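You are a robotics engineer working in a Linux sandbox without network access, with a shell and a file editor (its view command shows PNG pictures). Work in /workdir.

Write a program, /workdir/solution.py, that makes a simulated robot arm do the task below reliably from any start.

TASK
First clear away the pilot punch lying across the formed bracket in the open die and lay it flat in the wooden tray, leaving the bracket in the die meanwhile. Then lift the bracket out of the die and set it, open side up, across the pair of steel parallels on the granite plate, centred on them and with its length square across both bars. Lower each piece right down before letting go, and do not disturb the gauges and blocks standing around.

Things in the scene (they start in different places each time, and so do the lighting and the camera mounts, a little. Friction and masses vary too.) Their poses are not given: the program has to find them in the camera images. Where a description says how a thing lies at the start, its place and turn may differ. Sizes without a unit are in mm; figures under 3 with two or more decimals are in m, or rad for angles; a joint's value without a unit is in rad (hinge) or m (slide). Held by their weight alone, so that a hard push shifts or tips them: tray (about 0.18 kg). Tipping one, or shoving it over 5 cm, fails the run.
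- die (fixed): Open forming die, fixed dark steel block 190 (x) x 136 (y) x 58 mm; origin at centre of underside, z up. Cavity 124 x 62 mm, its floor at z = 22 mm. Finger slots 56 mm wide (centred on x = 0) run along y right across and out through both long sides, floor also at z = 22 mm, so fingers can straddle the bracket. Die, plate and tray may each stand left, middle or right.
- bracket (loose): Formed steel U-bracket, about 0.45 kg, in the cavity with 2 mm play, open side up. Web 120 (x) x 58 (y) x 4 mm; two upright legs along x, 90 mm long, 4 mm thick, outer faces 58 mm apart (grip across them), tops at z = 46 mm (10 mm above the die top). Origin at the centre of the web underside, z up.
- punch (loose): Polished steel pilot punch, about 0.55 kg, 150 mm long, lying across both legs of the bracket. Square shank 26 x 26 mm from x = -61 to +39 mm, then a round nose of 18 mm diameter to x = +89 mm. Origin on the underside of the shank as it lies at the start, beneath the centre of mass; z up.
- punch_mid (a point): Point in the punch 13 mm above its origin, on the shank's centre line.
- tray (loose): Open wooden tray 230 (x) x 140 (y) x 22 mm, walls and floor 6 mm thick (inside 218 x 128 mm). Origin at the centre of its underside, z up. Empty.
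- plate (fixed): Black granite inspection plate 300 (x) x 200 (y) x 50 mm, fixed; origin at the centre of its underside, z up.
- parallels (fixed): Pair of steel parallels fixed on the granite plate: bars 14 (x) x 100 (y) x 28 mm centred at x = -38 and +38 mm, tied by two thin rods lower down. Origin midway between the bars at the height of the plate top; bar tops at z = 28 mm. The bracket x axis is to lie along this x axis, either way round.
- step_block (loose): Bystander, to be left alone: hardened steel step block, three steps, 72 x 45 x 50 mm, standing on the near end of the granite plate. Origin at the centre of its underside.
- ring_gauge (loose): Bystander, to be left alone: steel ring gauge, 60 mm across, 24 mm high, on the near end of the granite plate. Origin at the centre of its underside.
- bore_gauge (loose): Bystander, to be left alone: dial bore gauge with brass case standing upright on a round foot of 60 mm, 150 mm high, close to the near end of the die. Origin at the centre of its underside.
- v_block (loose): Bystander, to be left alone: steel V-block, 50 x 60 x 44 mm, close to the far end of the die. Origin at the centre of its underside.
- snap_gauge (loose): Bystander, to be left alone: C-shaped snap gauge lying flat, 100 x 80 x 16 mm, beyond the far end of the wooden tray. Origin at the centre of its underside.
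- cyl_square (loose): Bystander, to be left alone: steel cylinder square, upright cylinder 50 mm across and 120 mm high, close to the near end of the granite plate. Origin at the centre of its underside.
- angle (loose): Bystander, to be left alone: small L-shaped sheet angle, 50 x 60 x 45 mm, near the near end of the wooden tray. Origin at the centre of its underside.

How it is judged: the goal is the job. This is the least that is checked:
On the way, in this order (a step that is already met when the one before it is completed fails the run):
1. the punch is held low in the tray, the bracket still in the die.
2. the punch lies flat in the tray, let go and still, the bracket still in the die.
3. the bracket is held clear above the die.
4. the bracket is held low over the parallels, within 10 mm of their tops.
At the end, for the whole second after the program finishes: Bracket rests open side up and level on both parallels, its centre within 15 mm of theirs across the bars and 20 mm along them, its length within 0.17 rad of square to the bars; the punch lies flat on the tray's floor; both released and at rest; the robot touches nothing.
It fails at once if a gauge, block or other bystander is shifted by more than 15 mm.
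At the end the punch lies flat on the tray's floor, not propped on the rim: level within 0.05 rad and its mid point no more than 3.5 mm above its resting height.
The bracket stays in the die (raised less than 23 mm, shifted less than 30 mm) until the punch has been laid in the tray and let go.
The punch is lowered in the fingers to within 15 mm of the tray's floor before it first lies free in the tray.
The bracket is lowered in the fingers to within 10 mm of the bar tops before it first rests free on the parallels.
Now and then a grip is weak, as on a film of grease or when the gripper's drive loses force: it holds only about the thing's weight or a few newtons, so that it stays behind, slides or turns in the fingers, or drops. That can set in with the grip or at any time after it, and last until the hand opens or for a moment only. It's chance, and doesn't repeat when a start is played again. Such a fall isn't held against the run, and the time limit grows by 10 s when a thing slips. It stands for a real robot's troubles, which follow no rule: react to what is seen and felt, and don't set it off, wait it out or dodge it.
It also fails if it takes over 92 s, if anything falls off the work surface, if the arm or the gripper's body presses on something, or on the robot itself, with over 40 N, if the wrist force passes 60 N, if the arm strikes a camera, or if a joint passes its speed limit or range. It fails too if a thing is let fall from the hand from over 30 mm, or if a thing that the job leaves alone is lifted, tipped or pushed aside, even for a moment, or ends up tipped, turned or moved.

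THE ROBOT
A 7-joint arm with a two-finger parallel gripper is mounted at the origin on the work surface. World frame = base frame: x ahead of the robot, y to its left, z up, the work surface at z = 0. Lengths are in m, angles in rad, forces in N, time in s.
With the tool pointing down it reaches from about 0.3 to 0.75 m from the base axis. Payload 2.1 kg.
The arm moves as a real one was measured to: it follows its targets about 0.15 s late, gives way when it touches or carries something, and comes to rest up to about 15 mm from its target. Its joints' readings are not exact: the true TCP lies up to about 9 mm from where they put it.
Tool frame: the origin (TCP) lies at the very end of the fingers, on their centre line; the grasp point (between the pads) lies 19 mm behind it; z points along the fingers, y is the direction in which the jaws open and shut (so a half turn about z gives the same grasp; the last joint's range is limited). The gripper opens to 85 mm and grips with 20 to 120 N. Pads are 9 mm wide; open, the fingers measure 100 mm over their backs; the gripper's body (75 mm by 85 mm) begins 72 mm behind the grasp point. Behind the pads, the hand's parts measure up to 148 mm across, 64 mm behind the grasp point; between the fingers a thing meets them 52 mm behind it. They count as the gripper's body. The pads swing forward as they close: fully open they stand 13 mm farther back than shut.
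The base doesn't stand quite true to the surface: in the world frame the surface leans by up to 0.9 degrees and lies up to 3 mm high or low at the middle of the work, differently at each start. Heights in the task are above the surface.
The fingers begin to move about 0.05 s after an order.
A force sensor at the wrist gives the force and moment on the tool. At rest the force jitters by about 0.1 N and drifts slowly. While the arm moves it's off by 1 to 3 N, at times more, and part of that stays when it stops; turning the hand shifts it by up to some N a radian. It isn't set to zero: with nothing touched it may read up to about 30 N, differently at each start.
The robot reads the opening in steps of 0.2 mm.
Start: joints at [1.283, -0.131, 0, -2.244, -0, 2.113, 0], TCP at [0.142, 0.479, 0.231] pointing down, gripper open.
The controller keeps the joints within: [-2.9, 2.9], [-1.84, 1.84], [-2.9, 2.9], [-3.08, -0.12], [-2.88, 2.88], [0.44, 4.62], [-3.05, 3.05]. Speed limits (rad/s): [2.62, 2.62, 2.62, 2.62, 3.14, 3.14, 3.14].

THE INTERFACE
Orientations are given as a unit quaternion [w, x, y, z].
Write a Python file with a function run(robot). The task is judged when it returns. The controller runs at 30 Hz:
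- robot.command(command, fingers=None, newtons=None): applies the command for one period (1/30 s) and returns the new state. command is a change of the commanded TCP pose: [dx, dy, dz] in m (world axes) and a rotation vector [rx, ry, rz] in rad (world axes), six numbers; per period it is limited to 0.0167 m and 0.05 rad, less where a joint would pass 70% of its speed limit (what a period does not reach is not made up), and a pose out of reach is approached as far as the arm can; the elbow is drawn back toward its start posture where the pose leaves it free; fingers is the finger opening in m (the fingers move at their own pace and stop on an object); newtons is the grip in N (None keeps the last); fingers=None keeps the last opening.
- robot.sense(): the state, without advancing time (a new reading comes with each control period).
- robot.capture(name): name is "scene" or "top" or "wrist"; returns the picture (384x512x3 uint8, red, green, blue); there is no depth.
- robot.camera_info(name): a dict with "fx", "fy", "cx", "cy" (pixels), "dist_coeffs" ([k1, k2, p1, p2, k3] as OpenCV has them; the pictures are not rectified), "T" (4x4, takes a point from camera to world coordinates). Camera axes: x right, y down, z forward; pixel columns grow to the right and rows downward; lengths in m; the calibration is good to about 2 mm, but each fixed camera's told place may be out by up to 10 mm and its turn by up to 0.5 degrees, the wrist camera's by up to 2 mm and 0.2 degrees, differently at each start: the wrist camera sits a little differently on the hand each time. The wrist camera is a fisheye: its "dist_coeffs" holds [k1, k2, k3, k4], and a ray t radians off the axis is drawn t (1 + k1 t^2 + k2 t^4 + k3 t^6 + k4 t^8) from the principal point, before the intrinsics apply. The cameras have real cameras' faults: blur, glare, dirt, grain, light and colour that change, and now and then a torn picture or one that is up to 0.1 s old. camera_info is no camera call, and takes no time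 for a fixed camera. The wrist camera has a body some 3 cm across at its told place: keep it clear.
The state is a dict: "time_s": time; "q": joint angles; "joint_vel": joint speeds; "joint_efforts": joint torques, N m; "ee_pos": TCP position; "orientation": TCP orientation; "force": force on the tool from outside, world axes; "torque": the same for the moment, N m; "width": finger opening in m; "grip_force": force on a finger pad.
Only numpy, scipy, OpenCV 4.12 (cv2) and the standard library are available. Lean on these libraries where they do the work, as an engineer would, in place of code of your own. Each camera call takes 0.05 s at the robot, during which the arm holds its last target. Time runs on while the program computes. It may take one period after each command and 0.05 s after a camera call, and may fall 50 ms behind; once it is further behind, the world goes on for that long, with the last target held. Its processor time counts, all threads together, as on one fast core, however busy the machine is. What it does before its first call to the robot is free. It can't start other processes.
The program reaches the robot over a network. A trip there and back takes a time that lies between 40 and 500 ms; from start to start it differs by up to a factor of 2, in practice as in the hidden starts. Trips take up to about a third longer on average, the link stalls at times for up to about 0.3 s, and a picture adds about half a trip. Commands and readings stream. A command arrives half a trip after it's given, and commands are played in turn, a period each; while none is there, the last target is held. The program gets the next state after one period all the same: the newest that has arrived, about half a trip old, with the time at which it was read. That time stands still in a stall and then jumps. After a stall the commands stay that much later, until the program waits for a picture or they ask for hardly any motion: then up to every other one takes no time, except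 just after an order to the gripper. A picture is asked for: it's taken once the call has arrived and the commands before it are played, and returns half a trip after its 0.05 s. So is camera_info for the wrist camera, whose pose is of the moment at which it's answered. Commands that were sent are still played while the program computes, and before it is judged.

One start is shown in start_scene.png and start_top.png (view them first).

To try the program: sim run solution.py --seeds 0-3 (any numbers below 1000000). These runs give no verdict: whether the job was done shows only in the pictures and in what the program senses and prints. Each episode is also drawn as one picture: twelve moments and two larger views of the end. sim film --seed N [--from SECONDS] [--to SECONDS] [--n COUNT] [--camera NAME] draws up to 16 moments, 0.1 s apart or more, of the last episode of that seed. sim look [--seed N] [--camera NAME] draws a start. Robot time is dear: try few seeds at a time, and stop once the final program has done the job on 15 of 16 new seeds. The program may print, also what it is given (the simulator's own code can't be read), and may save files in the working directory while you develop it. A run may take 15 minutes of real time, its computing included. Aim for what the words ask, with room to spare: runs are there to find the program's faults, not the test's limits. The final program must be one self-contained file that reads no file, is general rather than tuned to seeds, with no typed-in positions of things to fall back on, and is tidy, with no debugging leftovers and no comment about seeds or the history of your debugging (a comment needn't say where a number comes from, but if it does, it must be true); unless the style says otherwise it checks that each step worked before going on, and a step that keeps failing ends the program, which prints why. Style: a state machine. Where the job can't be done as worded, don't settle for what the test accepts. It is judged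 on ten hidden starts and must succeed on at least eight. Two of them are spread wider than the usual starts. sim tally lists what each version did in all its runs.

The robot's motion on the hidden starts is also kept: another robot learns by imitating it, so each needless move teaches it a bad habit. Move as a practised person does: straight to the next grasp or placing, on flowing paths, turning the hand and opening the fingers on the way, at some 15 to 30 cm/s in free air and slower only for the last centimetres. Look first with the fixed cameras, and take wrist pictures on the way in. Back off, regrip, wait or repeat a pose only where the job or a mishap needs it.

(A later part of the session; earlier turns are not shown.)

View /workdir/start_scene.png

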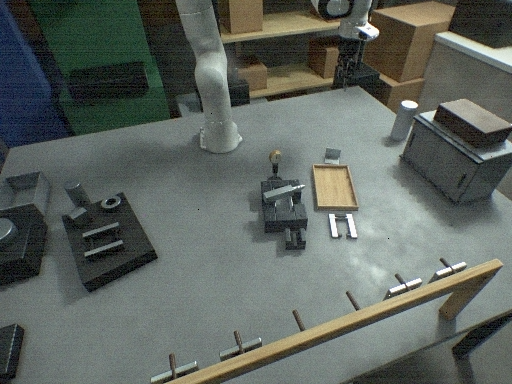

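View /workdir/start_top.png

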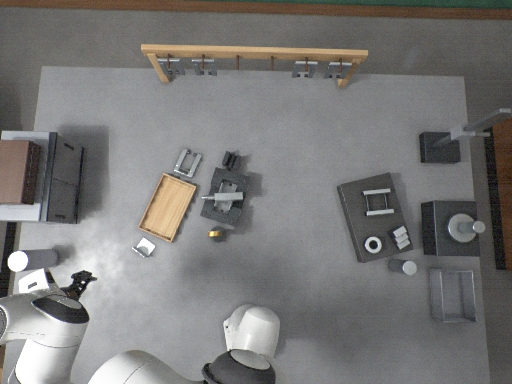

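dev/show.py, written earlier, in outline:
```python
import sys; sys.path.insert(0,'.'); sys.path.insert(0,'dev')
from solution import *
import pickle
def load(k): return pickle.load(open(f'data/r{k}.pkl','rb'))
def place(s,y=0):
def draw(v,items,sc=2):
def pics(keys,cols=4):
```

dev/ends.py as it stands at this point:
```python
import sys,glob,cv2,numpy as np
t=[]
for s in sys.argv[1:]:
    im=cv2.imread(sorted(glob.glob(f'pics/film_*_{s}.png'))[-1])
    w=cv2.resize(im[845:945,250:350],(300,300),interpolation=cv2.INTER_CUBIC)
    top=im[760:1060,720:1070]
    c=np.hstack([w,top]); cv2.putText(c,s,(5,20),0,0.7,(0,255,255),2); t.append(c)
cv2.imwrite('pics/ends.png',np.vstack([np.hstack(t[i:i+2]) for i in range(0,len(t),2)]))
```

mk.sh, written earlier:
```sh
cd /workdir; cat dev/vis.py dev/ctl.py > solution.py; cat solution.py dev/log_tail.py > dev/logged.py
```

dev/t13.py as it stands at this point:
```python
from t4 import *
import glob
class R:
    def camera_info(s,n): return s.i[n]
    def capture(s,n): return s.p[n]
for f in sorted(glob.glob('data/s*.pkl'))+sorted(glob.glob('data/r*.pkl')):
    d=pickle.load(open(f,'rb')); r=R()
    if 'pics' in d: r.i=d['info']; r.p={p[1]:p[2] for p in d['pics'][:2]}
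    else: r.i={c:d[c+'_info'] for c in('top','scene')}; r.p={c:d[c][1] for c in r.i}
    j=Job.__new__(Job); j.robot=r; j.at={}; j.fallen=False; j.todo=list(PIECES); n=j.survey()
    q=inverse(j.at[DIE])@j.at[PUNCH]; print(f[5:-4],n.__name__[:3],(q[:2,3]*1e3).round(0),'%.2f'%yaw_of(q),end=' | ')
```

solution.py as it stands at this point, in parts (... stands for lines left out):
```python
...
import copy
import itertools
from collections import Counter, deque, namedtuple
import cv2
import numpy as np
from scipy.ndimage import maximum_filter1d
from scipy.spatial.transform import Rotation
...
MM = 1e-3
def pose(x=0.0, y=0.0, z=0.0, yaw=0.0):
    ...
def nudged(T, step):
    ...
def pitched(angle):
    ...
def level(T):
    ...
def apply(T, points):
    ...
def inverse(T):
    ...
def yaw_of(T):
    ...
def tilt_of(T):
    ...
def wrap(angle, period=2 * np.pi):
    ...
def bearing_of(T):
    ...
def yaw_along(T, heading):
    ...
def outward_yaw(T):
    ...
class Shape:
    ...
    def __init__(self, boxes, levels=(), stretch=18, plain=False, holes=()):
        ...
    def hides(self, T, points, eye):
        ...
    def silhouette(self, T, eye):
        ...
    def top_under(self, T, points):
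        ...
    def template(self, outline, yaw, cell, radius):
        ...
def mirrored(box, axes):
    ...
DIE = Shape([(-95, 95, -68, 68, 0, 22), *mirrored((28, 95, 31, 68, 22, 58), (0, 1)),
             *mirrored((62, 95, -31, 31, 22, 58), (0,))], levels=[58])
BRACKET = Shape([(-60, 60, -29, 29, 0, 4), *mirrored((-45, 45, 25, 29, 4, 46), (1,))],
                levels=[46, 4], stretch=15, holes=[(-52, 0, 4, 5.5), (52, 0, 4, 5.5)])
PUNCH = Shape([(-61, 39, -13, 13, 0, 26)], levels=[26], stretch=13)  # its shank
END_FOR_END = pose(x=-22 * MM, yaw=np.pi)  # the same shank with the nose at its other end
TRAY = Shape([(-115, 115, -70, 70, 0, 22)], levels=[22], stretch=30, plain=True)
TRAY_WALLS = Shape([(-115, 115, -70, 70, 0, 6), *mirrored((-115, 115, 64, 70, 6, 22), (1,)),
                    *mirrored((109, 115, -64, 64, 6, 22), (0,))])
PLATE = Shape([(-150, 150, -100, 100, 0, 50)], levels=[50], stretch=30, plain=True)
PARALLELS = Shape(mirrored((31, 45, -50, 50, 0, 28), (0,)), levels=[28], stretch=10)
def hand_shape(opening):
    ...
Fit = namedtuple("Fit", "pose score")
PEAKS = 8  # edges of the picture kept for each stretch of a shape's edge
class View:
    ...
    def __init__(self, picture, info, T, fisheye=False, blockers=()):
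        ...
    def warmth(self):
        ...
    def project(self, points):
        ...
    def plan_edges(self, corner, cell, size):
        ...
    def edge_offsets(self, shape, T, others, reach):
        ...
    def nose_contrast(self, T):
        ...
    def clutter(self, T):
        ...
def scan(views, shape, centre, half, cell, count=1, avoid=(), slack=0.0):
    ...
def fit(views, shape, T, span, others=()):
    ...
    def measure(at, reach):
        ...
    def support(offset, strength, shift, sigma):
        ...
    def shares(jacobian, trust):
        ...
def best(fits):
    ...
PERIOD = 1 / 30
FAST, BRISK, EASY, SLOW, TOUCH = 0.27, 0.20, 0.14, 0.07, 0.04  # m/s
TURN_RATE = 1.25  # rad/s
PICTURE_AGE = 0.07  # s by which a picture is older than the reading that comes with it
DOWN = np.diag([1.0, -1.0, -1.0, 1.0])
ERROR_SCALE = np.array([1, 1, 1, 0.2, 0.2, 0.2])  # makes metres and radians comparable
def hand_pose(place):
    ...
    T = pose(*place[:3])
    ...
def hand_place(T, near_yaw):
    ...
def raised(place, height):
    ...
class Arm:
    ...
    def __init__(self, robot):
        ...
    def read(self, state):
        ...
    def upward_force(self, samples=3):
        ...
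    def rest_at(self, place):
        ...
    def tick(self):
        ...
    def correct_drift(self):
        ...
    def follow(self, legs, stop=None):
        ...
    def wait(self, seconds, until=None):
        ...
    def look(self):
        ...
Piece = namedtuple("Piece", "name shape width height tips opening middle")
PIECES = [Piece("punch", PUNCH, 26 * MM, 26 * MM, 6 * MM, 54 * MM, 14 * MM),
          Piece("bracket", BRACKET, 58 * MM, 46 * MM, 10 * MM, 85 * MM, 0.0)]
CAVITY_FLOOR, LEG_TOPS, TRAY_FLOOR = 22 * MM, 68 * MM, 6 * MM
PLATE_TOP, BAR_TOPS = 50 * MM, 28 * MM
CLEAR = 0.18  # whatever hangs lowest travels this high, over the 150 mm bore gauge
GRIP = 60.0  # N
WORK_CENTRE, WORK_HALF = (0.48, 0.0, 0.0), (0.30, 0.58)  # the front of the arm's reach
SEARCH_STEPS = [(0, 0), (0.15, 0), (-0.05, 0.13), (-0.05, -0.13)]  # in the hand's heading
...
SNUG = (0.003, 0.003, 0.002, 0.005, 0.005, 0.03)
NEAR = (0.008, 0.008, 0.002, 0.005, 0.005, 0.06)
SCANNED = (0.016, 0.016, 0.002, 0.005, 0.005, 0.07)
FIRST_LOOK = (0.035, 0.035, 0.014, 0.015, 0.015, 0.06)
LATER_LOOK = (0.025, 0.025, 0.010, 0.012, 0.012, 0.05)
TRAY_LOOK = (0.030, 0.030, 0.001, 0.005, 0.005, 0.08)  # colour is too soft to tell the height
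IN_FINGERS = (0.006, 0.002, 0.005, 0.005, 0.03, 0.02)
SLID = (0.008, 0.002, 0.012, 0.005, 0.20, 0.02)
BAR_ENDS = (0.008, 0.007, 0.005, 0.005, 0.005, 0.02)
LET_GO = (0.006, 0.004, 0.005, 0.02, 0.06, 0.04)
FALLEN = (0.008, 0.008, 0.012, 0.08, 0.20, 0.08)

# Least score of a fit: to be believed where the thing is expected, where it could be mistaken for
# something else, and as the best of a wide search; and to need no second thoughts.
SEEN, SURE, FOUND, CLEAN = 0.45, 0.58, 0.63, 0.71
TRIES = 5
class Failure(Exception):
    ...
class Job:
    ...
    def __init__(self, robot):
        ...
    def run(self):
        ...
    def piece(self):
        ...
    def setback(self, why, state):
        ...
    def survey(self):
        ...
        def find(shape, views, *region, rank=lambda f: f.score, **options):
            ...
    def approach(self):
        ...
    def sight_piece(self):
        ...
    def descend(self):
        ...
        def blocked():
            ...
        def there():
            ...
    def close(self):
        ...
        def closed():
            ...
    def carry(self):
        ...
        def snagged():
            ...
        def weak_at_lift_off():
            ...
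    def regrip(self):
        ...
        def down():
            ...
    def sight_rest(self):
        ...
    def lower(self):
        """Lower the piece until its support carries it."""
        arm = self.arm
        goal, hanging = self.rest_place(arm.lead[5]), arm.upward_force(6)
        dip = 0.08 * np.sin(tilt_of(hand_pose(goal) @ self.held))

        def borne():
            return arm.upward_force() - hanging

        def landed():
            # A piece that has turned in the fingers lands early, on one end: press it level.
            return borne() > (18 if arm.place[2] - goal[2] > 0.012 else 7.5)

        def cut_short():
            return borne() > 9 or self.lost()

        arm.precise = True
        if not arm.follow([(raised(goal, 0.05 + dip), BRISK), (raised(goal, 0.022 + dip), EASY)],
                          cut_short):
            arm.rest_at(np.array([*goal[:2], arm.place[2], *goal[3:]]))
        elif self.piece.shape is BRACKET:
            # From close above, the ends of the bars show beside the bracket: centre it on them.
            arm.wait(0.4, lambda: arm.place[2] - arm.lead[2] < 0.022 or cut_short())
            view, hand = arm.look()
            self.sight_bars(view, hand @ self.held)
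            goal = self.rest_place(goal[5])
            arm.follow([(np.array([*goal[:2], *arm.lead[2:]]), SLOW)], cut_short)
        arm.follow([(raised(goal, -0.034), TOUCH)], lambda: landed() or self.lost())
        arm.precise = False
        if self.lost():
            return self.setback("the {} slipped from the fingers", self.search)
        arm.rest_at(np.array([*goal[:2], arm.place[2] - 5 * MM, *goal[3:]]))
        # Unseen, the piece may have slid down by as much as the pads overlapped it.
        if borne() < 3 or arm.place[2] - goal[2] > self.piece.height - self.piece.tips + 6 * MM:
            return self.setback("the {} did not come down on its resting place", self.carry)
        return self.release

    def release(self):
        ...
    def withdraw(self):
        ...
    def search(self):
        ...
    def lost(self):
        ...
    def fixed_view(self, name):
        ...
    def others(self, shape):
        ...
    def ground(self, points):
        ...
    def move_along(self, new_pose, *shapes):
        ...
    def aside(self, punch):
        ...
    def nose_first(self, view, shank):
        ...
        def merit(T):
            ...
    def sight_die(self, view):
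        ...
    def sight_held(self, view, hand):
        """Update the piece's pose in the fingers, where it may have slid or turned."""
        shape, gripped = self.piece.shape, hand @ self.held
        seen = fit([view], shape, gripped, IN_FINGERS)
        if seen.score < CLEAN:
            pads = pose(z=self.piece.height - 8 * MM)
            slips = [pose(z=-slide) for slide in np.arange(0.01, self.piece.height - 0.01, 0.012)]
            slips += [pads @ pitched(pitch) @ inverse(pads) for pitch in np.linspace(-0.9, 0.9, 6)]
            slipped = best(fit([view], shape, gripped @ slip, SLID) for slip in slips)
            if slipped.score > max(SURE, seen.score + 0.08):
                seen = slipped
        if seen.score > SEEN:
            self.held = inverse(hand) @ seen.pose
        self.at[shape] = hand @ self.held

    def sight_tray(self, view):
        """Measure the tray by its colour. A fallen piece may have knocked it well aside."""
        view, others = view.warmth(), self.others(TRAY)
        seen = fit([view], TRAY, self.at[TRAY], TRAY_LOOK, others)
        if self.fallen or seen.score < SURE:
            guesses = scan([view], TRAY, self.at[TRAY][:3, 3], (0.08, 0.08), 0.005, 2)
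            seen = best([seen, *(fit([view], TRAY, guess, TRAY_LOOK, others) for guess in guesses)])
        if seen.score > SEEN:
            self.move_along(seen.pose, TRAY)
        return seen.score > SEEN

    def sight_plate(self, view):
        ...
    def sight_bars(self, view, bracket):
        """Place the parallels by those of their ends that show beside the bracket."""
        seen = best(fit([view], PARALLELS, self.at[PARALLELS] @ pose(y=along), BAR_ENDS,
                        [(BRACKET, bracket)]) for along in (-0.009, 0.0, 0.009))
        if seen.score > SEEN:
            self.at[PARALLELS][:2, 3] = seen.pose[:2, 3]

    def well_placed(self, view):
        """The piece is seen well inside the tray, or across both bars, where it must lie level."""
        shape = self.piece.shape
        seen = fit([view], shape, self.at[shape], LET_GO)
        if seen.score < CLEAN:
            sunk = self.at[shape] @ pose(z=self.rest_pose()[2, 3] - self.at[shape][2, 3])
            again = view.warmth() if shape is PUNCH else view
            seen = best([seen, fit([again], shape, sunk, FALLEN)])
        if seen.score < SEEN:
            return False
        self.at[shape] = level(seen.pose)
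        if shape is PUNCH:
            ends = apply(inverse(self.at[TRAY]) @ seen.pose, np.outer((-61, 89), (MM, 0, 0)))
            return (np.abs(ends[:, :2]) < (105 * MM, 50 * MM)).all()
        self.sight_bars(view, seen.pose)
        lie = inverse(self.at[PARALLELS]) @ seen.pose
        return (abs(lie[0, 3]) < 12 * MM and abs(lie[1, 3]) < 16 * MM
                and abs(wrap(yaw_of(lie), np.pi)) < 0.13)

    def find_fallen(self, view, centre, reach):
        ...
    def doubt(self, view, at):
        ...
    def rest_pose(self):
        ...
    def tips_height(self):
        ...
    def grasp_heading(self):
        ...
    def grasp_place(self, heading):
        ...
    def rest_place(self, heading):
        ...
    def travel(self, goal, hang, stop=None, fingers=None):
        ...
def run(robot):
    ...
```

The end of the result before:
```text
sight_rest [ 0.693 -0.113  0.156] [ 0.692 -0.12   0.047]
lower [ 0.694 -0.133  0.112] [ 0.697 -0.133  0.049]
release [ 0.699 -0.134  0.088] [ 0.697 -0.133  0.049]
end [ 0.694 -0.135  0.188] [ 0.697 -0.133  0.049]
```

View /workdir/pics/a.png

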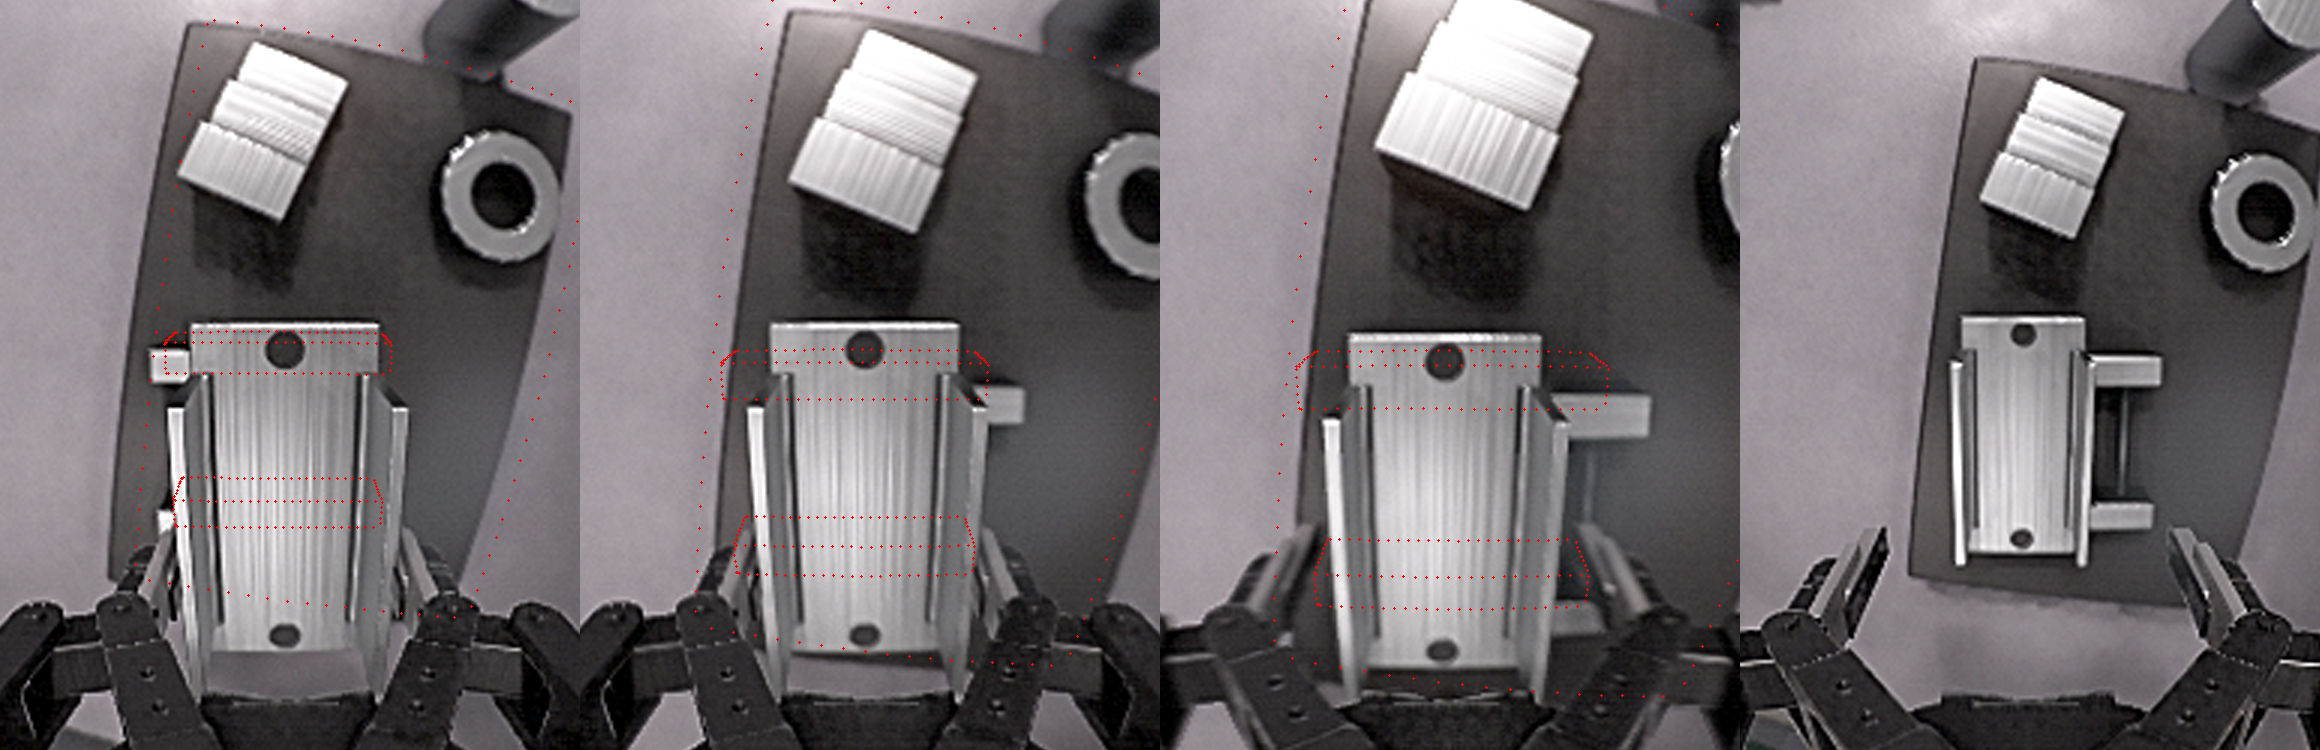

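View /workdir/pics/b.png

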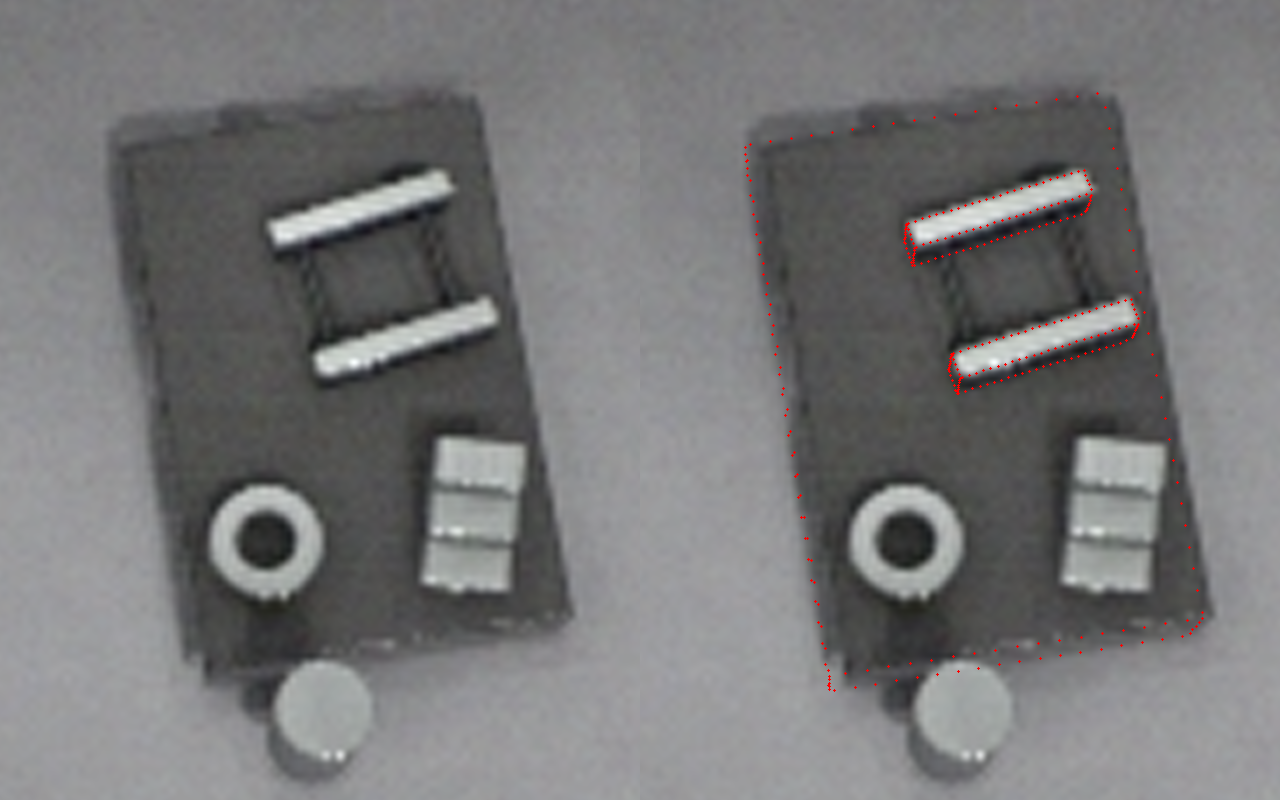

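```bash
cd /workdir && python3 - <<'E'
p='dev/ctl.py'; s=open(p).read()
for a,b in [("BAR_ENDS = (0.008, 0.007, 0.005,","BAR_ENDS = (0.014, 0.010, 0.008,"),("(-0.009, 0.0, 0.009)","(-0.014, 0.0, 0.014)"),
("""            self.at[PARALLELS][:2, 3] = seen.pose[:2, 3]
""","""            self.at[PARALLELS][:2, 3] = seen.pose[:2, 3]
        return seen.score > SEEN
"""),
("""        self.sight_bars(view, seen.pose)
        lie""","""        if not self.sight_bars(view, seen.pose):
            return False
        lie""")]:
    assert s.count(a)==1,a; s=s.replace(a,b)
open(p,'w').write(s)
E
sh dev/mk.sh; cat > dev/t22.py <<'E'
from show import *
import glob,time,solution
sc=[]; _f=solution.fit
def ff(*a): r=_f(*a); sc.append(r.score); return r
solution.fit=ff
for f in sorted(glob.glob('data/r*.pkl')):
    d=pickle.load(open(f,'rb')); F=d['fits']
    for st in ('lower','release'):
      for w in [x for x in F if x[0]==st and x[2]=='bars'][-1:]:
        pc=d['pics'][w[1]]; hand=w[6]@inverse(d['mount']); v=View(pc[2],d['info']['wrist'],w[6],True,[(hand_shape(pc[4]['width']),hand)])
        b=[x for x in F if x[2]=='bracket' and x[1]<=w[1]][-1]; br=w[6]@inverse(b[6])@b[4]
        j=Job.__new__(Job); j.at={PARALLELS:pc[5]['bars'].copy()}; sc.clear(); t=time.process_time(); j.sight_bars(v,br); t=time.process_time()-t; ref=j.at[PARALLELS].copy()
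        line='%s %-7s %.2f %3dms %-11s'%(f[5:-4],st,max(sc),t*1e3,((inverse(pc[5]['bars'])@ref)[:2,3]*1e3).round())
        for dx,dy in ((10,18),(-10,18),(10,-18),(-10,-18),(0,7),(7,0),(-7,-7)):
            j.at[PARALLELS]=ref@pose(dx*MM,dy*MM); ok=j.sight_bars(v,br); line+=' |%3d,%3d%s'%(*((inverse(ref)@j.at[PARALLELS])[:2,3]*1e3).round(),' ' if ok else '!')
        print(line)
E
python3 dev/t22.py
```

```text
r01029 release 0.83  17ms [-0.  1.]   |  0,  0  |  0,  0  |  0,-14  |  0,  0  |  0,  0  |  0,  0  |  0,  0 
r09757 release 0.67  16ms [-3.  2.]   |  0, -1  |  0, -1  | 14,-28  |  0, -2  |  0, -1  |  0, -1  | -1, -2 
r24499 release 0.75  16ms [-3.  1.]   |  0,  0  |  0,  0  |  0,  0  |  0,  0  |  0,  0  |  0,  0  |  0,  0 
r31059 lower   0.81  14ms [1. 0.]     |  0,  0  |  0,  0  |  0,  0  |  0,  0  |  0,  0  |  0,  0  |  0,  0 
r31059 release 0.72  15ms [-0.  0.]   | 10, 18! |  0,  0  |  0,  0  |  0,  0  |  0,  0  |  0,  0  |  0,  0 
r42995 release 0.83  15ms [-3. -7.]   |  0,  0  |  0,  0  |  0,  0  | -7,-17  |  0,  0  |  0,  0  |  0,  0 
r44582 release 0.79  15ms [-2.  2.]   |  0,  0  |  3,  4  | 14,-14  | -9,-24  |  0,  0  |  0,  0  |  0,  0 
r45173 release 0.79  15ms [-2. -4.]   |  0,  0  |  0,  0  | 10,-18! |  0,  0  |  0,  0  |  0,  0  |  0,  0 
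r46197 release 0.75  16ms [-2. -0.]   |  0,  0  |  0,  0  |  0,  0  |  0,  0  |  0,  0  |  0,  0  |  0,  0 
r57721 release 0.70  16ms [-2.  1.]   |  0,  0  |-10, 18! |  0,  0  |  0,  0  |  0,  0  |  0,  0  |  0,  0 
r63888 release 0.63  17ms [-3. -0.]   |  0,  0  | -6, -3  |  0,  0  | -2, -5  |  0,  0  |  0,  0  |  0,  0 
r72977 lower   0.85  16ms [1. 0.]     |  0,  0  |  0, 10  |  0,  0  |  0,  0  |  0,  0  |  0,  0  |  0,  0 
r72977 release 0.76  14ms [-0. -0.]   |  0,  0  |-10, 18! |  0,  0  |  0,  0  |  0,  0  |  0,  0  |  0,  0 
r72978 release 0.79  15ms [-3.  1.]   |  0,  0  |-15,  8  |  0,  0  |-10,-18! |  0,  0  |  0,  0  |  0,  0 
r73261 release 0.59  16ms [-0.  4.]   | -2, 23  | -2, -3  | -2, -3  | -2, -3  | -2, -3  | -2, -3  | -2, -3 
r75558 release 0.84  16ms [-4. -1.]   |  0,  0  |  0,  0  |  0,  0  | -6, -4  |  0,  0  |  0,  0  | -4,  0 
r77189 release 0.79  16ms [ 1. -2.]   |  0,  0  |  0,  0  |  0,-21  |  0,  0  |  0,  0  |  0,  0  |  0,  0 
r82367 lower   0.34  14ms [-0.  0.]   |  9, 15  |-10, 18! | 16,  0  |-10,-18! |  9, 15  |  9, 15  | -7, -7!
r82367 release 0.79  14ms [ 8. 14.]   |  0,  0  |  0,  0  |  0,  0  |-10,-18! |  0,  0  |  0,  0  |  0,  0 
r89068 release 0.80  15ms [-4.  4.]   |  0,  0  |  3,  6  |  0,  0  | -3,-23  |  0,  0  |  0,  0  |  0,  0 
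r95915 release 0.77  15ms [3. 1.]     |  0,  0  |  0,  0  |  0,-44  |  0,  0  |  0,  0  |  0,  0  |  0,  0 
r99300 release 0.81  14ms [-1.  5.]   |  0,  0  |  0, 12  |  2,  2  |  0,  0  |  0,  0  |  0,  0  |  0,  0
```

```bash
cd /workdir && python3 - <<'E'
p='dev/ctl.py'; s=open(p).read()
for a,b in [("BAR_ENDS = (0.014, 0.010, 0.008,","BAR_ENDS = (0.006, 0.005, 0.008,"),
("""        seen = best(fit([view], PARALLELS, self.at[PARALLELS] @ pose(y=along), BAR_ENDS,
                        [(BRACKET, bracket)]) for along in (-0.014, 0.0, 0.014))
""","""        shifts = itertools.product(np.linspace(-0.009, 0.009, 3), np.linspace(-0.016, 0.016, 5))
        seen = best(fit([view], PARALLELS, self.at[PARALLELS] @ pose(*shift), BAR_ENDS,
                        [(BRACKET, bracket)]) for shift in shifts)
""")]:
    assert s.count(a)==1,a; s=s.replace(a,b)
open(p,'w').write(s)
E
sh dev/mk.sh; python3 dev/t22.py
```

```text
r01029 release 0.84  72ms [-0.  1.]   |  0,  0  |  0,  0  |  0,  0  |  0,  0  |  0,  0  |  0,  0  |  0,  0 
r09757 release 0.71  82ms [-3.  2.]   |  0,  0  |  0,  0  |  0, -1  |  0, -1  |  0,  0  |  0,  0  |  0, -1 
r24499 release 0.76  80ms [-3.  1.]   |  0,  0  |  0,  0  |  0,  0  |  0,  0  |  0,  0  |  0,  0  |  0,  0 
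r31059 lower   0.82  78ms [ 3. -3.]   | -2,  3  | -2,  3  | -2,  3  | -2,  3  | -2,  3  | -2,  3  | -2,  3 
r31059 release 0.72  81ms [-0. -0.]   |  0,  0  |  0,  0  |  0,  0  |  0,  0  |  0,  0  |  0,  0  |  0,  0 
r42995 release 0.83  74ms [-3. -7.]   |  0,  0  |  0,  0  |  0,  0  |  0,  0  |  0,  0  |  0,  0  |  0,  0 
r44582 release 0.79  78ms [-2.  2.]   |  0,  0  |  0,  0  |  0,  0  |  0,  0  |  0,  0  |  0,  0  |  0,  0 
r45173 release 0.79  73ms [-2. -4.]   |  0,  0  |  0,  0  |  0,  0  |  0,  0  |  0,  0  |  0,  0  |  0,  0 
r46197 release 0.75  76ms [-2. -0.]   |  0,  0  |  0,  0  |  0,  0  |  0,  0  |  0,  0  |  0,  0  |  0,  0 
r57721 release 0.71  83ms [-2.  1.]   |  0,  0  |  0,  0  |  0,  0  |  0,  0  |  0,  0  |  0,  0  |  0,  0 
r63888 release 0.68  83ms [-3. -0.]   |  0,  0  |  0,  0  |  0,  0  |  0,  0  |  0,  0  |  0,  0  |  0,  0 
r72977 lower   0.85  66ms [1. 0.]     |  0,  0  |  0,  0  |  0,  0  |  0,  0  |  0,  0  |  0,  0  |  0,  0 
r72977 release 0.76  72ms [-0.  0.]   |  0,  0  |  0,  0  |  0,  0  |  0,  0  |  0,  0  |  0,  0  |  0,  0 
r72978 release 0.79  82ms [-3.  1.]   |  0,  0  |  0,  0  |  0,  0  |  0,  0  |  0,  0  |  0,  0  |  0,  0 
r73261 release 0.80  88ms [-2.  1.]   |  0,  0  |  0,  0  |  0,  0  |  0,  0  |  0,  0  |  0,  0  |  0,  0 
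r75558 release 0.84  73ms [-4. -1.]   |  0,  0  |  0,  0  |  0,  0  |  0,  0  |  0,  0  |  0,  0  |  0,  0 
r77189 release 0.78  79ms [ 1. -2.]   |  0,  0  |  0,  0  |  0,  0  |  0,  0  |  0,  0  |  0,  0  |  0,  0 
r82367 lower   0.73  64ms [ 9. 15.]   |  1,  1  |  1,  2  |  0,  0  |  0,  0  |  1,  1  |  2,  2  |  1,  2 
r82367 release 0.80  81ms [ 9. 15.]   |  0,  0  |  0,  0  |  0,  0  |  0,  0  |  0,  0  |  0,  0  |  0,  0 
r89068 release 0.80  81ms [-4.  4.]   |  0,  0  |  0,  0  |  0,  0  |  0,  0  |  0,  0  |  0,  0  |  0,  0 
r95915 release 0.77  75ms [4. 1.]     |  0,  0  |  0,  0  |  0,  0  |  0,  0  |  0,  0  |  0,  0  |  0,  0 
r99300 release 0.81  74ms [-1.  5.]   |  0,  0  |  0,  0  |  0,  0  |  0,  0  |  0,  0  |  0,  0  |  0,  0
```

```bash
cd /workdir && python3 - <<'E'
p='dev/ctl.py'; s=open(p).read()
a="""        if seen.score > SEEN:
            self.at[PARALLELS][:2, 3] = seen.pose[:2, 3]
        return seen.score > SEEN
"""
assert s.count(a)==1
open(p,'w').write(s.replace(a,a.replace('SEEN','SURE')))
E
sh dev/mk.sh; head -6 dev/inj3.py | cat dev/logged.py - > dev/injected3.py
(sim run dev/logged.py --seeds 302; sim run dev/injected3.py --seeds 304) | grep -v "drawn\|survey\|close\|descend" | sed -E 's/( bars [0-9.]+\[[^]]*\])+/ bars.../'; cp data/r82367.pkl /tmp/; python3 - <<'E'
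import sys; sys.path[:0]=['.','dev']
from show import *
L=load('82367')['log']; t=[x[3]['time_s'] for x in L if x[0]=='lower'][-1]; log('82367',t-2.0,t+.1,2)
E
```

```text
seed 302: ran (27.15 s, 0.72 s of it while the program computed)
  peaks (forces smoothed over 0.04 s; joint_speed as a share of its limit): {'wrist_N': 11.67, 'joint_speed': 0.33}
  printed:
      5.0 sight_piece die 0.68[-10 -6 1 t0.01] punch 0.80[-1 0 -0 t0.00]
     11.1 sight_rest punch 0.85[4 2 -1 t0.03] tray 0.89[15 18 -0 t0.00]
     11.2 lower err [  3.   0.   4.  -6. -13.   5.]
     12.7 release punch 0.57[-3 -0 -2 t0.00] punch 0.64[1 1 4 t0.08]
     17.6 sight_piece die 0.81[2 -3 -2 t0.01] bracket 0.69[0 -0 1 t0.00]
     22.2 sight_rest bracket 0.82[0 -0 1 t0.03] plate 0.88[7 -11 -3 t0.01]
     22.6 lower bars... err [ 3. -1.  6. -7. -5. -7.]
     24.4 release bracket 0.82[1 1 3 t0.02] bars...
    Done: the punch is in the tray and the bracket on the parallels.
    key 82367
    END off [ 3.4 -2.6 29. ] yaw -0.025 0.81 0.81
1 run
seed 304: ran (32.55 s, 1.44 s of it while the program computed)
  peaks (forces smoothed over 0.04 s; joint_speed as a share of its limit): {'wrist_N': 12.07, 'joint_speed': 0.56}
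  printed:
      5.0 sight_piece die 0.76[1 -19 -1 t0.01] punch 0.85[-1 0 -0 t0.00]
      9.1 sight_rest punch 0.84[-1 -1 -4 t0.04] tray 0.70[4 -1 -1 t0.00]
      9.4 lower err [ 1. -0. -2. -3. -8. -1.]
    12.4 s, the punch does not lie as it should
     11.1 release punch 0.66[2 -1 -2 t0.02] punch 0.75[1 -2 6 t0.10] punch 0.70[-1 3 -2 t0.02] punch 0.81[-2 3 5 t0.05]
          found 0.83 [ 0.527 -0.07   0.005] tilt 0.00
          found 0.77 [ 0.527 -0.07   0.005] tilt 0.00
     17.7 sight_rest punch 0.87[-2 -1 -4 t0.01] tray 0.73[-5 4 -1 t0.00] tray 0.74[-0 -1 -1 t0.00] tray 0.73[20 -11 -1 t0.00]
     17.8 lower err [-0.  0. -2.  0. -5.  0.]
     19.5 release punch 0.64[0 -0 -1 t0.02] punch 0.56[1 -1 5 t0.01]
     22.4 sight_piece die 0.70[-0 -2 -1 t0.00] bracket 0.73[1 0 1 t0.00]
     28.2 sight_rest bracket 0.84[-1 -2 -0 t0.02] plate 0.82[8 10 1 t0.01]
     28.3 lower bars... err [  4.   1.   6.  -6. -11.  -1.]
     29.8 release bracket 0.83[0 2 3 t0.02] bars...
    Done: the punch is in the tray and the bracket on the parallels.
    key 72977
    END off [ 4.   5.6 28.5] yaw -0.001 0.84 0.86
1 run
22.66 lower    [ 0.693 -0.114  0.152] v0.06 [ -1.   6.  -2.  21. -15.   9.] [ 0. -0. -0.] [-2.5  4.5 -4.8] w56.1 g69
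22.72 lower    [ 0.693 -0.114  0.15 ] v0.02 [ -2.   8.   3.  21. -13.  12.] [ 0. -1.  0.] [-2.7  4.  -4.8] w56.1 g69
22.79 lower    [ 0.693 -0.114  0.149] v0.01 [ -3.  10.  10.  20. -12.  15.] [ 0. -2.  0.] [-2.4  4.8 -3.4] w56.1 g69
22.86 lower    [ 0.692 -0.115  0.147] v0.04 [-5. 11. 16. 19. -9. 16.] [ 1. -3.  1.] [-2.5  5.2 -3.3] w56.1 g69
22.93 lower    [ 0.692 -0.118  0.143] v0.08 [-7. 11. 20. 18. -4. 16.] [ 1. -4.  1.] [-2.5  5.3 -4.2] w56.1 g69
22.98 lower    [ 0.691 -0.12   0.137] v0.12 [-7.  9. 20. 16.  1. 13.] [ 1. -4.  1.] [-3.4  5.2 -3.4] w56.1 g69
23.05 lower    [ 0.692 -0.124  0.129] v0.14 [-7.  6. 17. 14.  5.  8.] [ 1. -4.  1.] [-4.   5.7 -2. ] w56.1 g69
23.30 lower    [ 0.697 -0.13   0.103] v0.04 [-2. -1. -7.  9.  9. -1.] [ 2. -4.  1.] [-2.7  4.  -5.2] w56.1 g69
23.37 lower    [ 0.698 -0.129  0.103] v0.03 [-1. -2. -6.  8.  7. -0.] [ 2. -4.  1.] [-2.8  3.8 -4.1] w56.1 g69
23.43 lower    [ 0.699 -0.128  0.104] v0.03 [-1. -3. -5.  8.  4. -0.] [ 3. -4.  2.] [-2.9  4.  -3.5] w56.1 g69
23.50 lower    [ 0.7   -0.128  0.105] v0.02 [-0. -5. -4.  7.  2. -1.] [ 3. -3.  2.] [-2.9  4.3 -3.6] w56.1 g69
23.57 lower    [ 0.701 -0.126  0.105] v0.02 [-1. -7. -3.  6.  2. -1.] [ 3. -3.  3.] [-3.3  3.3 -4. ] w56.1 g69
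23.64 lower    [ 0.701 -0.123  0.105] v0.04 [-1. -6. -1.  5.  3. -1.] [ 2. -2.  4.] [-3.1  4.  -3.9] w56.1 g69
23.70 lower    [ 0.702 -0.12   0.105] v0.06 [-1. -4.  1.  5.  3. -0.] [ 2. -2.  4.] [-3.   4.3 -3.4] w56.1 g69
23.77 lower    [ 0.702 -0.116  0.105] v0.06 [-0. -0.  3.  4.  3.  0.] [ 2. -2.  4.] [-3.6  4.5 -3.9] w56.1 g69
23.84 lower    [ 0.703 -0.112  0.105] v0.05 [0. 4. 6. 3. 3. 1.] [ 2. -2.  4.] [-3.   4.9 -3.9] w56.1 g69
23.90 lower    [ 0.703 -0.111  0.104] v0.03 [0. 5. 8. 2. 4. 1.] [ 2. -3.  4.] [-2.5  3.6 -3.7] w56.1 g69
23.97 lower    [ 0.703 -0.11   0.103] v0.03 [-0.  6.  9.  0.  7.  1.] [ 2. -4.  4.] [-3.1  3.3 -3.4] w56.1 g69
24.03 lower    [ 0.702 -0.111  0.1  ] v0.05 [-0.  5.  9. -1.  8. -0.] [ 2. -5.  4.] [-2.8  4.9 -3. ] w56.1 g69
24.10 lower    [ 0.702 -0.113  0.097] v0.06 [-1.  3.  8. -3.  8. -3.] [ 2. -5.  4.] [-3.4  4.6 -3.3] w56.1 g69
24.18 lower    [ 0.702 -0.115  0.093] v0.06 [-1.  1.  7. -4.  7. -5.] [ 2. -6.  4.] [-5.9  4.2  4.7] w56.1 g70
24.23 lower    [ 0.704 -0.116  0.093] v0.04 [ 1. -0. 10. -6.  1. -6.] [ 2. -6.  4.] [-2.   4.4  1.4] w56.1 g69
24.31 lower    [ 0.705 -0.117  0.093] v0.01 [ 2. -1. 12. -7. -2. -6.] [ 2. -6.  4.] [-4.6  4.7  4.7] w56.1 g70
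24.37 lower    [ 0.705 -0.117  0.093] v0.01 [ 2. -1. 15. -7. -4. -6.] [ 2. -6.  4.] [-4.8  4.5  5.2] w56.1 g70
24.43 release  [ 0.705 -0.117  0.092] v0.01 [ 3. -1.  5. -7. -6. -7.] [ 1. -5.  4.] [-5.4  4.5  8.4] w56.1 g70
24.50 release  [ 0.706 -0.117  0.092] v0.00 [ 3. -1.  5. -8. -7. -7.] [ 1. -5.  4.] [-5.9  4.6 11.4] w56.1 g70
```

```bash
cd /workdir && sed -i 's/raised(goal, 0.022 + dip)/raised(goal, 0.027 + dip)/; s/arm.place\[2\] - arm.lead\[2\] < 0.022/arm.place[2] - arm.lead[2] < 0.02/' dev/ctl.py && sh dev/mk.sh && awk 'length>100' solution.py; md5sum solution.py; sim run solution.py --seeds 400-407 | grep -v "drawn\|printed"; python3 dev/ends.py 400 401 402 403 404 405 406 407
```

View /workdir/pics/ends.png

```text
2f79a93818b784901c380eaa70c22ec4  solution.py
seed 400: ran (22.56 s, 0.67 s of it while the program computed)
  peaks (forces smoothed over 0.04 s; joint_speed as a share of its limit): {'wrist_N': 12.02, 'joint_speed': 0.3}
    Done: the punch is in the tray and the bracket on the parallels.
seed 401: ran (19.98 s, 0.61 s of it while the program computed)
  peaks (forces smoothed over 0.04 s; joint_speed as a share of its limit): {'wrist_N': 10.79, 'joint_speed': 0.48}
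    Done: the punch is in the tray and the bracket on the parallels.
seed 402: ran (22.6 s, 0.66 s of it while the program computed)
  peaks (forces smoothed over 0.04 s; joint_speed as a share of its limit): {'wrist_N': 11.95, 'joint_speed': 0.52}
    Done: the punch is in the tray and the bracket on the parallels.
seed 403: ran (21.68 s, 0.63 s of it while the program computed)
  peaks (forces smoothed over 0.04 s; joint_speed as a share of its limit): {'wrist_N': 14.79, 'joint_speed': 0.3}
    Done: the punch is in the tray and the bracket on the parallels.
seed 404: ran (22.02 s, 0.66 s of it while the program computed)
  peaks (forces smoothed over 0.04 s; joint_speed as a share of its limit): {'wrist_N': 12.91, 'joint_speed': 0.27}
    Done: the punch is in the tray and the bracket on the parallels.
seed 405: ran (22.35 s, 0.58 s of it while the program computed)
  peaks (forces smoothed over 0.04 s; joint_speed as a share of its limit): {'wrist_N': 13.73, 'joint_speed': 0.26}
    Done: the punch is in the tray and the bracket on the parallels.
seed 406: ran (22.73 s, 0.67 s of it while the program computed)
  peaks (forces smoothed over 0.04 s; joint_speed as a share of its limit): {'wrist_N': 17.32, 'joint_speed': 0.33}
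    13.9 s, the grip on the bracket went weak
    Done: the punch is in the tray and the bracket on the parallels.
seed 407: ran (23.29 s, 0.64 s of it while the program computed)
  peaks (forces smoothed over 0.04 s; joint_speed as a share of its limit): {'wrist_N': 14.93, 'joint_speed': 0.3}
    Done: the punch is in the tray and the bracket on the parallels.
8 run
```

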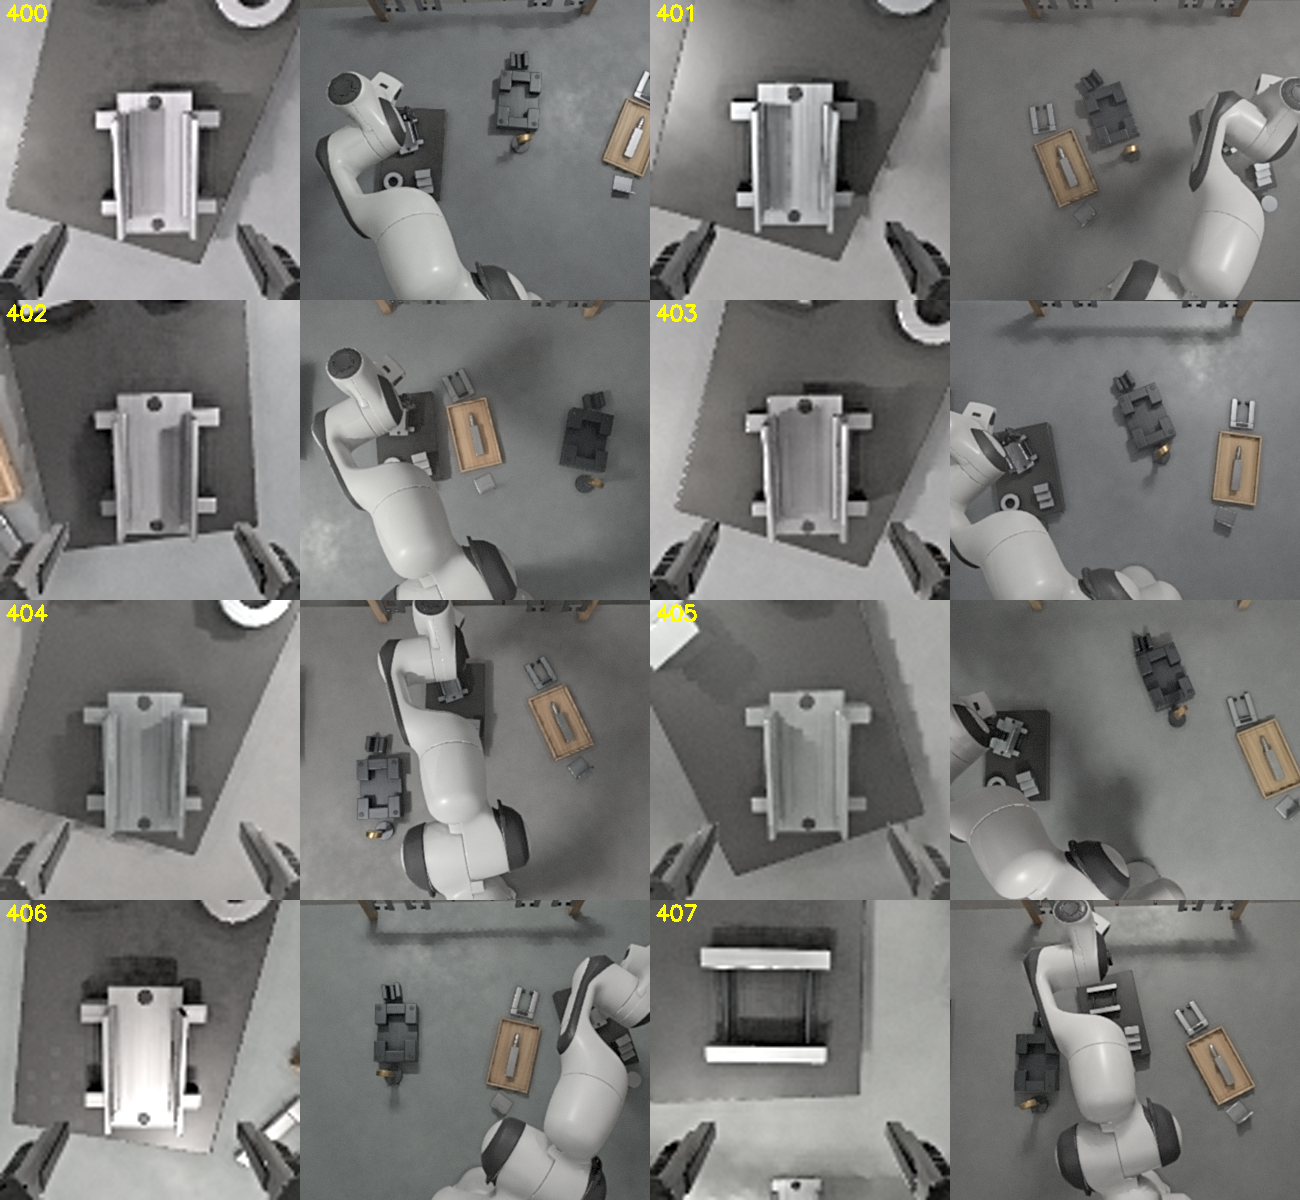

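```bash
cd /workdir && cp pics/film_*_407.png pics/f407.png; sim film --seed 407 --from 15.5 --to 23.2 --n 16 --camera wrist; sim tally | tail -1
```

View /workdir/pics/f407.png

```text
picture: /workdir/pics/part_2_407.png
version 21, solution.py as it stands: 8 runs, on seeds 400-407; peak wrist force 17 N, highest fall 9 mm, largest shift of a thing to be left alone 0 mm
```

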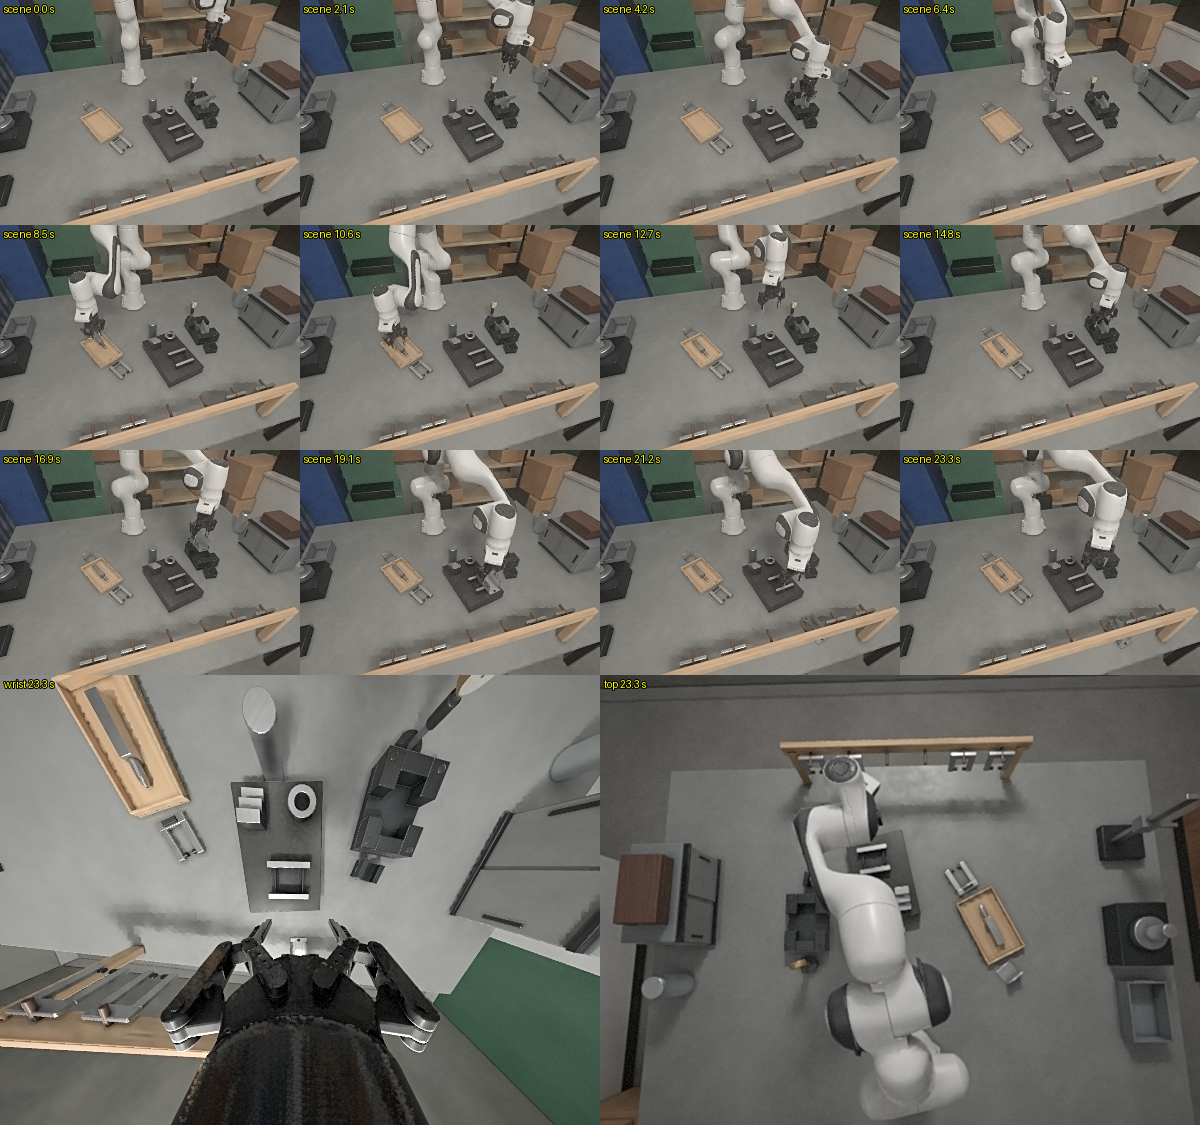

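```bash
cd /workdir && sim film --seed 407 --from 18.6 --to 22.4 --n 16 --camera wrist
```

View /workdir/pics/part_3_407.png

```text
picture: /workdir/pics/part_3_407.png
```

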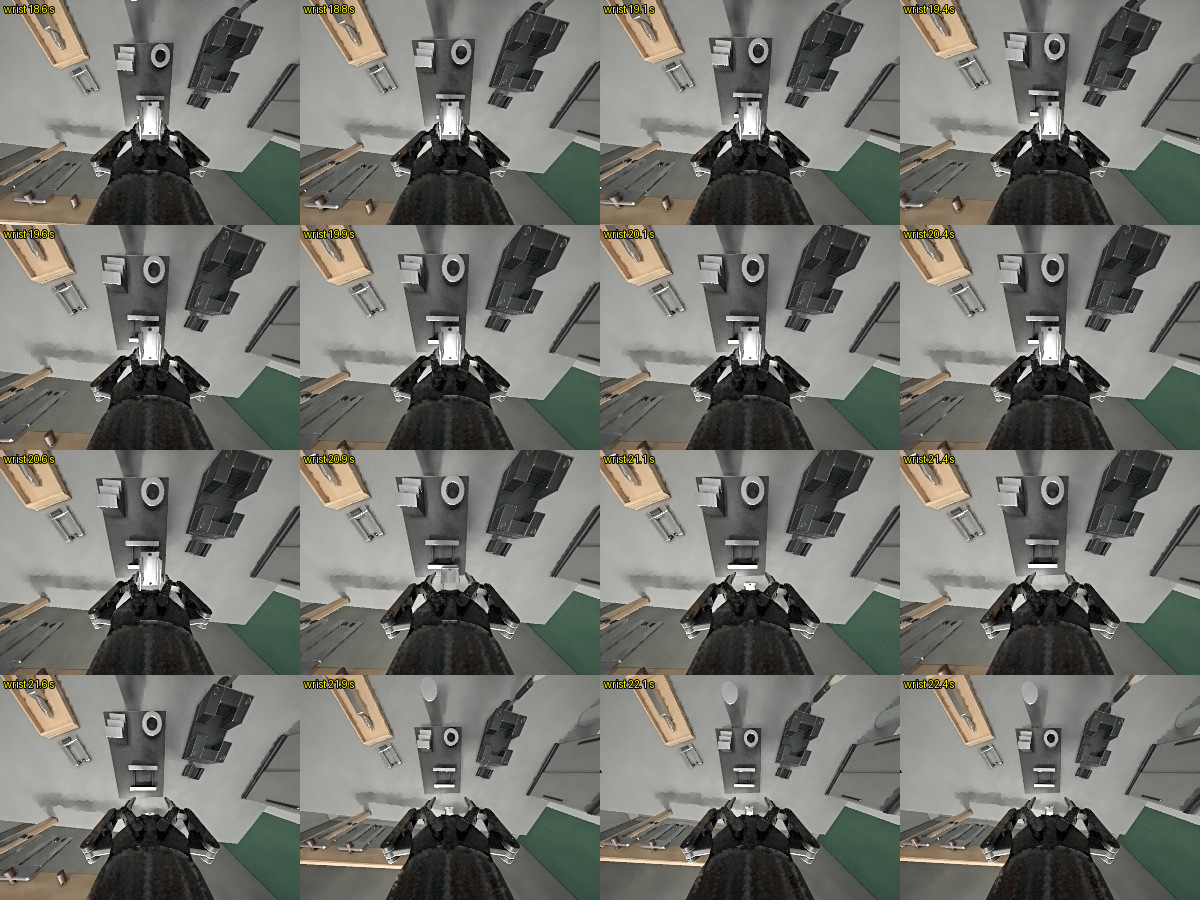

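```bash
cd /workdir && cat dev/cap.py; cat > dev/cap2.py <<'E'
import pickle
def run(robot):
    d={}
    for c in ('top','scene'): d[c+'_info']=robot.camera_info(c); d[c]=[None,robot.capture(c)]
    k='%05d'%(int(abs(d['top_info']['T'][0,3])*1e7)%100000); print('key',k)
    pickle.dump(d,open('/workdir/data/sk%s.pkl'%k,'wb'))
E
sim run dev/cap2.py --seeds 407 | grep -v drawn; sim run dev/cap2.py --seeds 500-539 | grep -c key
```

```text
import numpy as np, cv2, pickle, time, os, glob
def run(robot):
    d={}
    for c in ['top','scene','wrist']:
        d[c]=[robot.capture(c) for i in range(1 if c=='wrist' else 2)]
        d[c+'_info']=robot.camera_info(c)
    d['s1']=robot.sense()
    k='%05d'%(int(abs(d['top_info']['T'][0,3])*1e7)%100000)
    print(k, d['s1']['time_s'])
    pickle.dump(d,open('/workdir/data/cap%s.pkl'%k,'wb'))
seed 407: ran (1.57 s)
  peaks (forces smoothed over 0.04 s; joint_speed as a share of its limit): {'wrist_N': 0.04, 'joint_speed': 0.0}
  printed:
    key 56033
1 run
40
```

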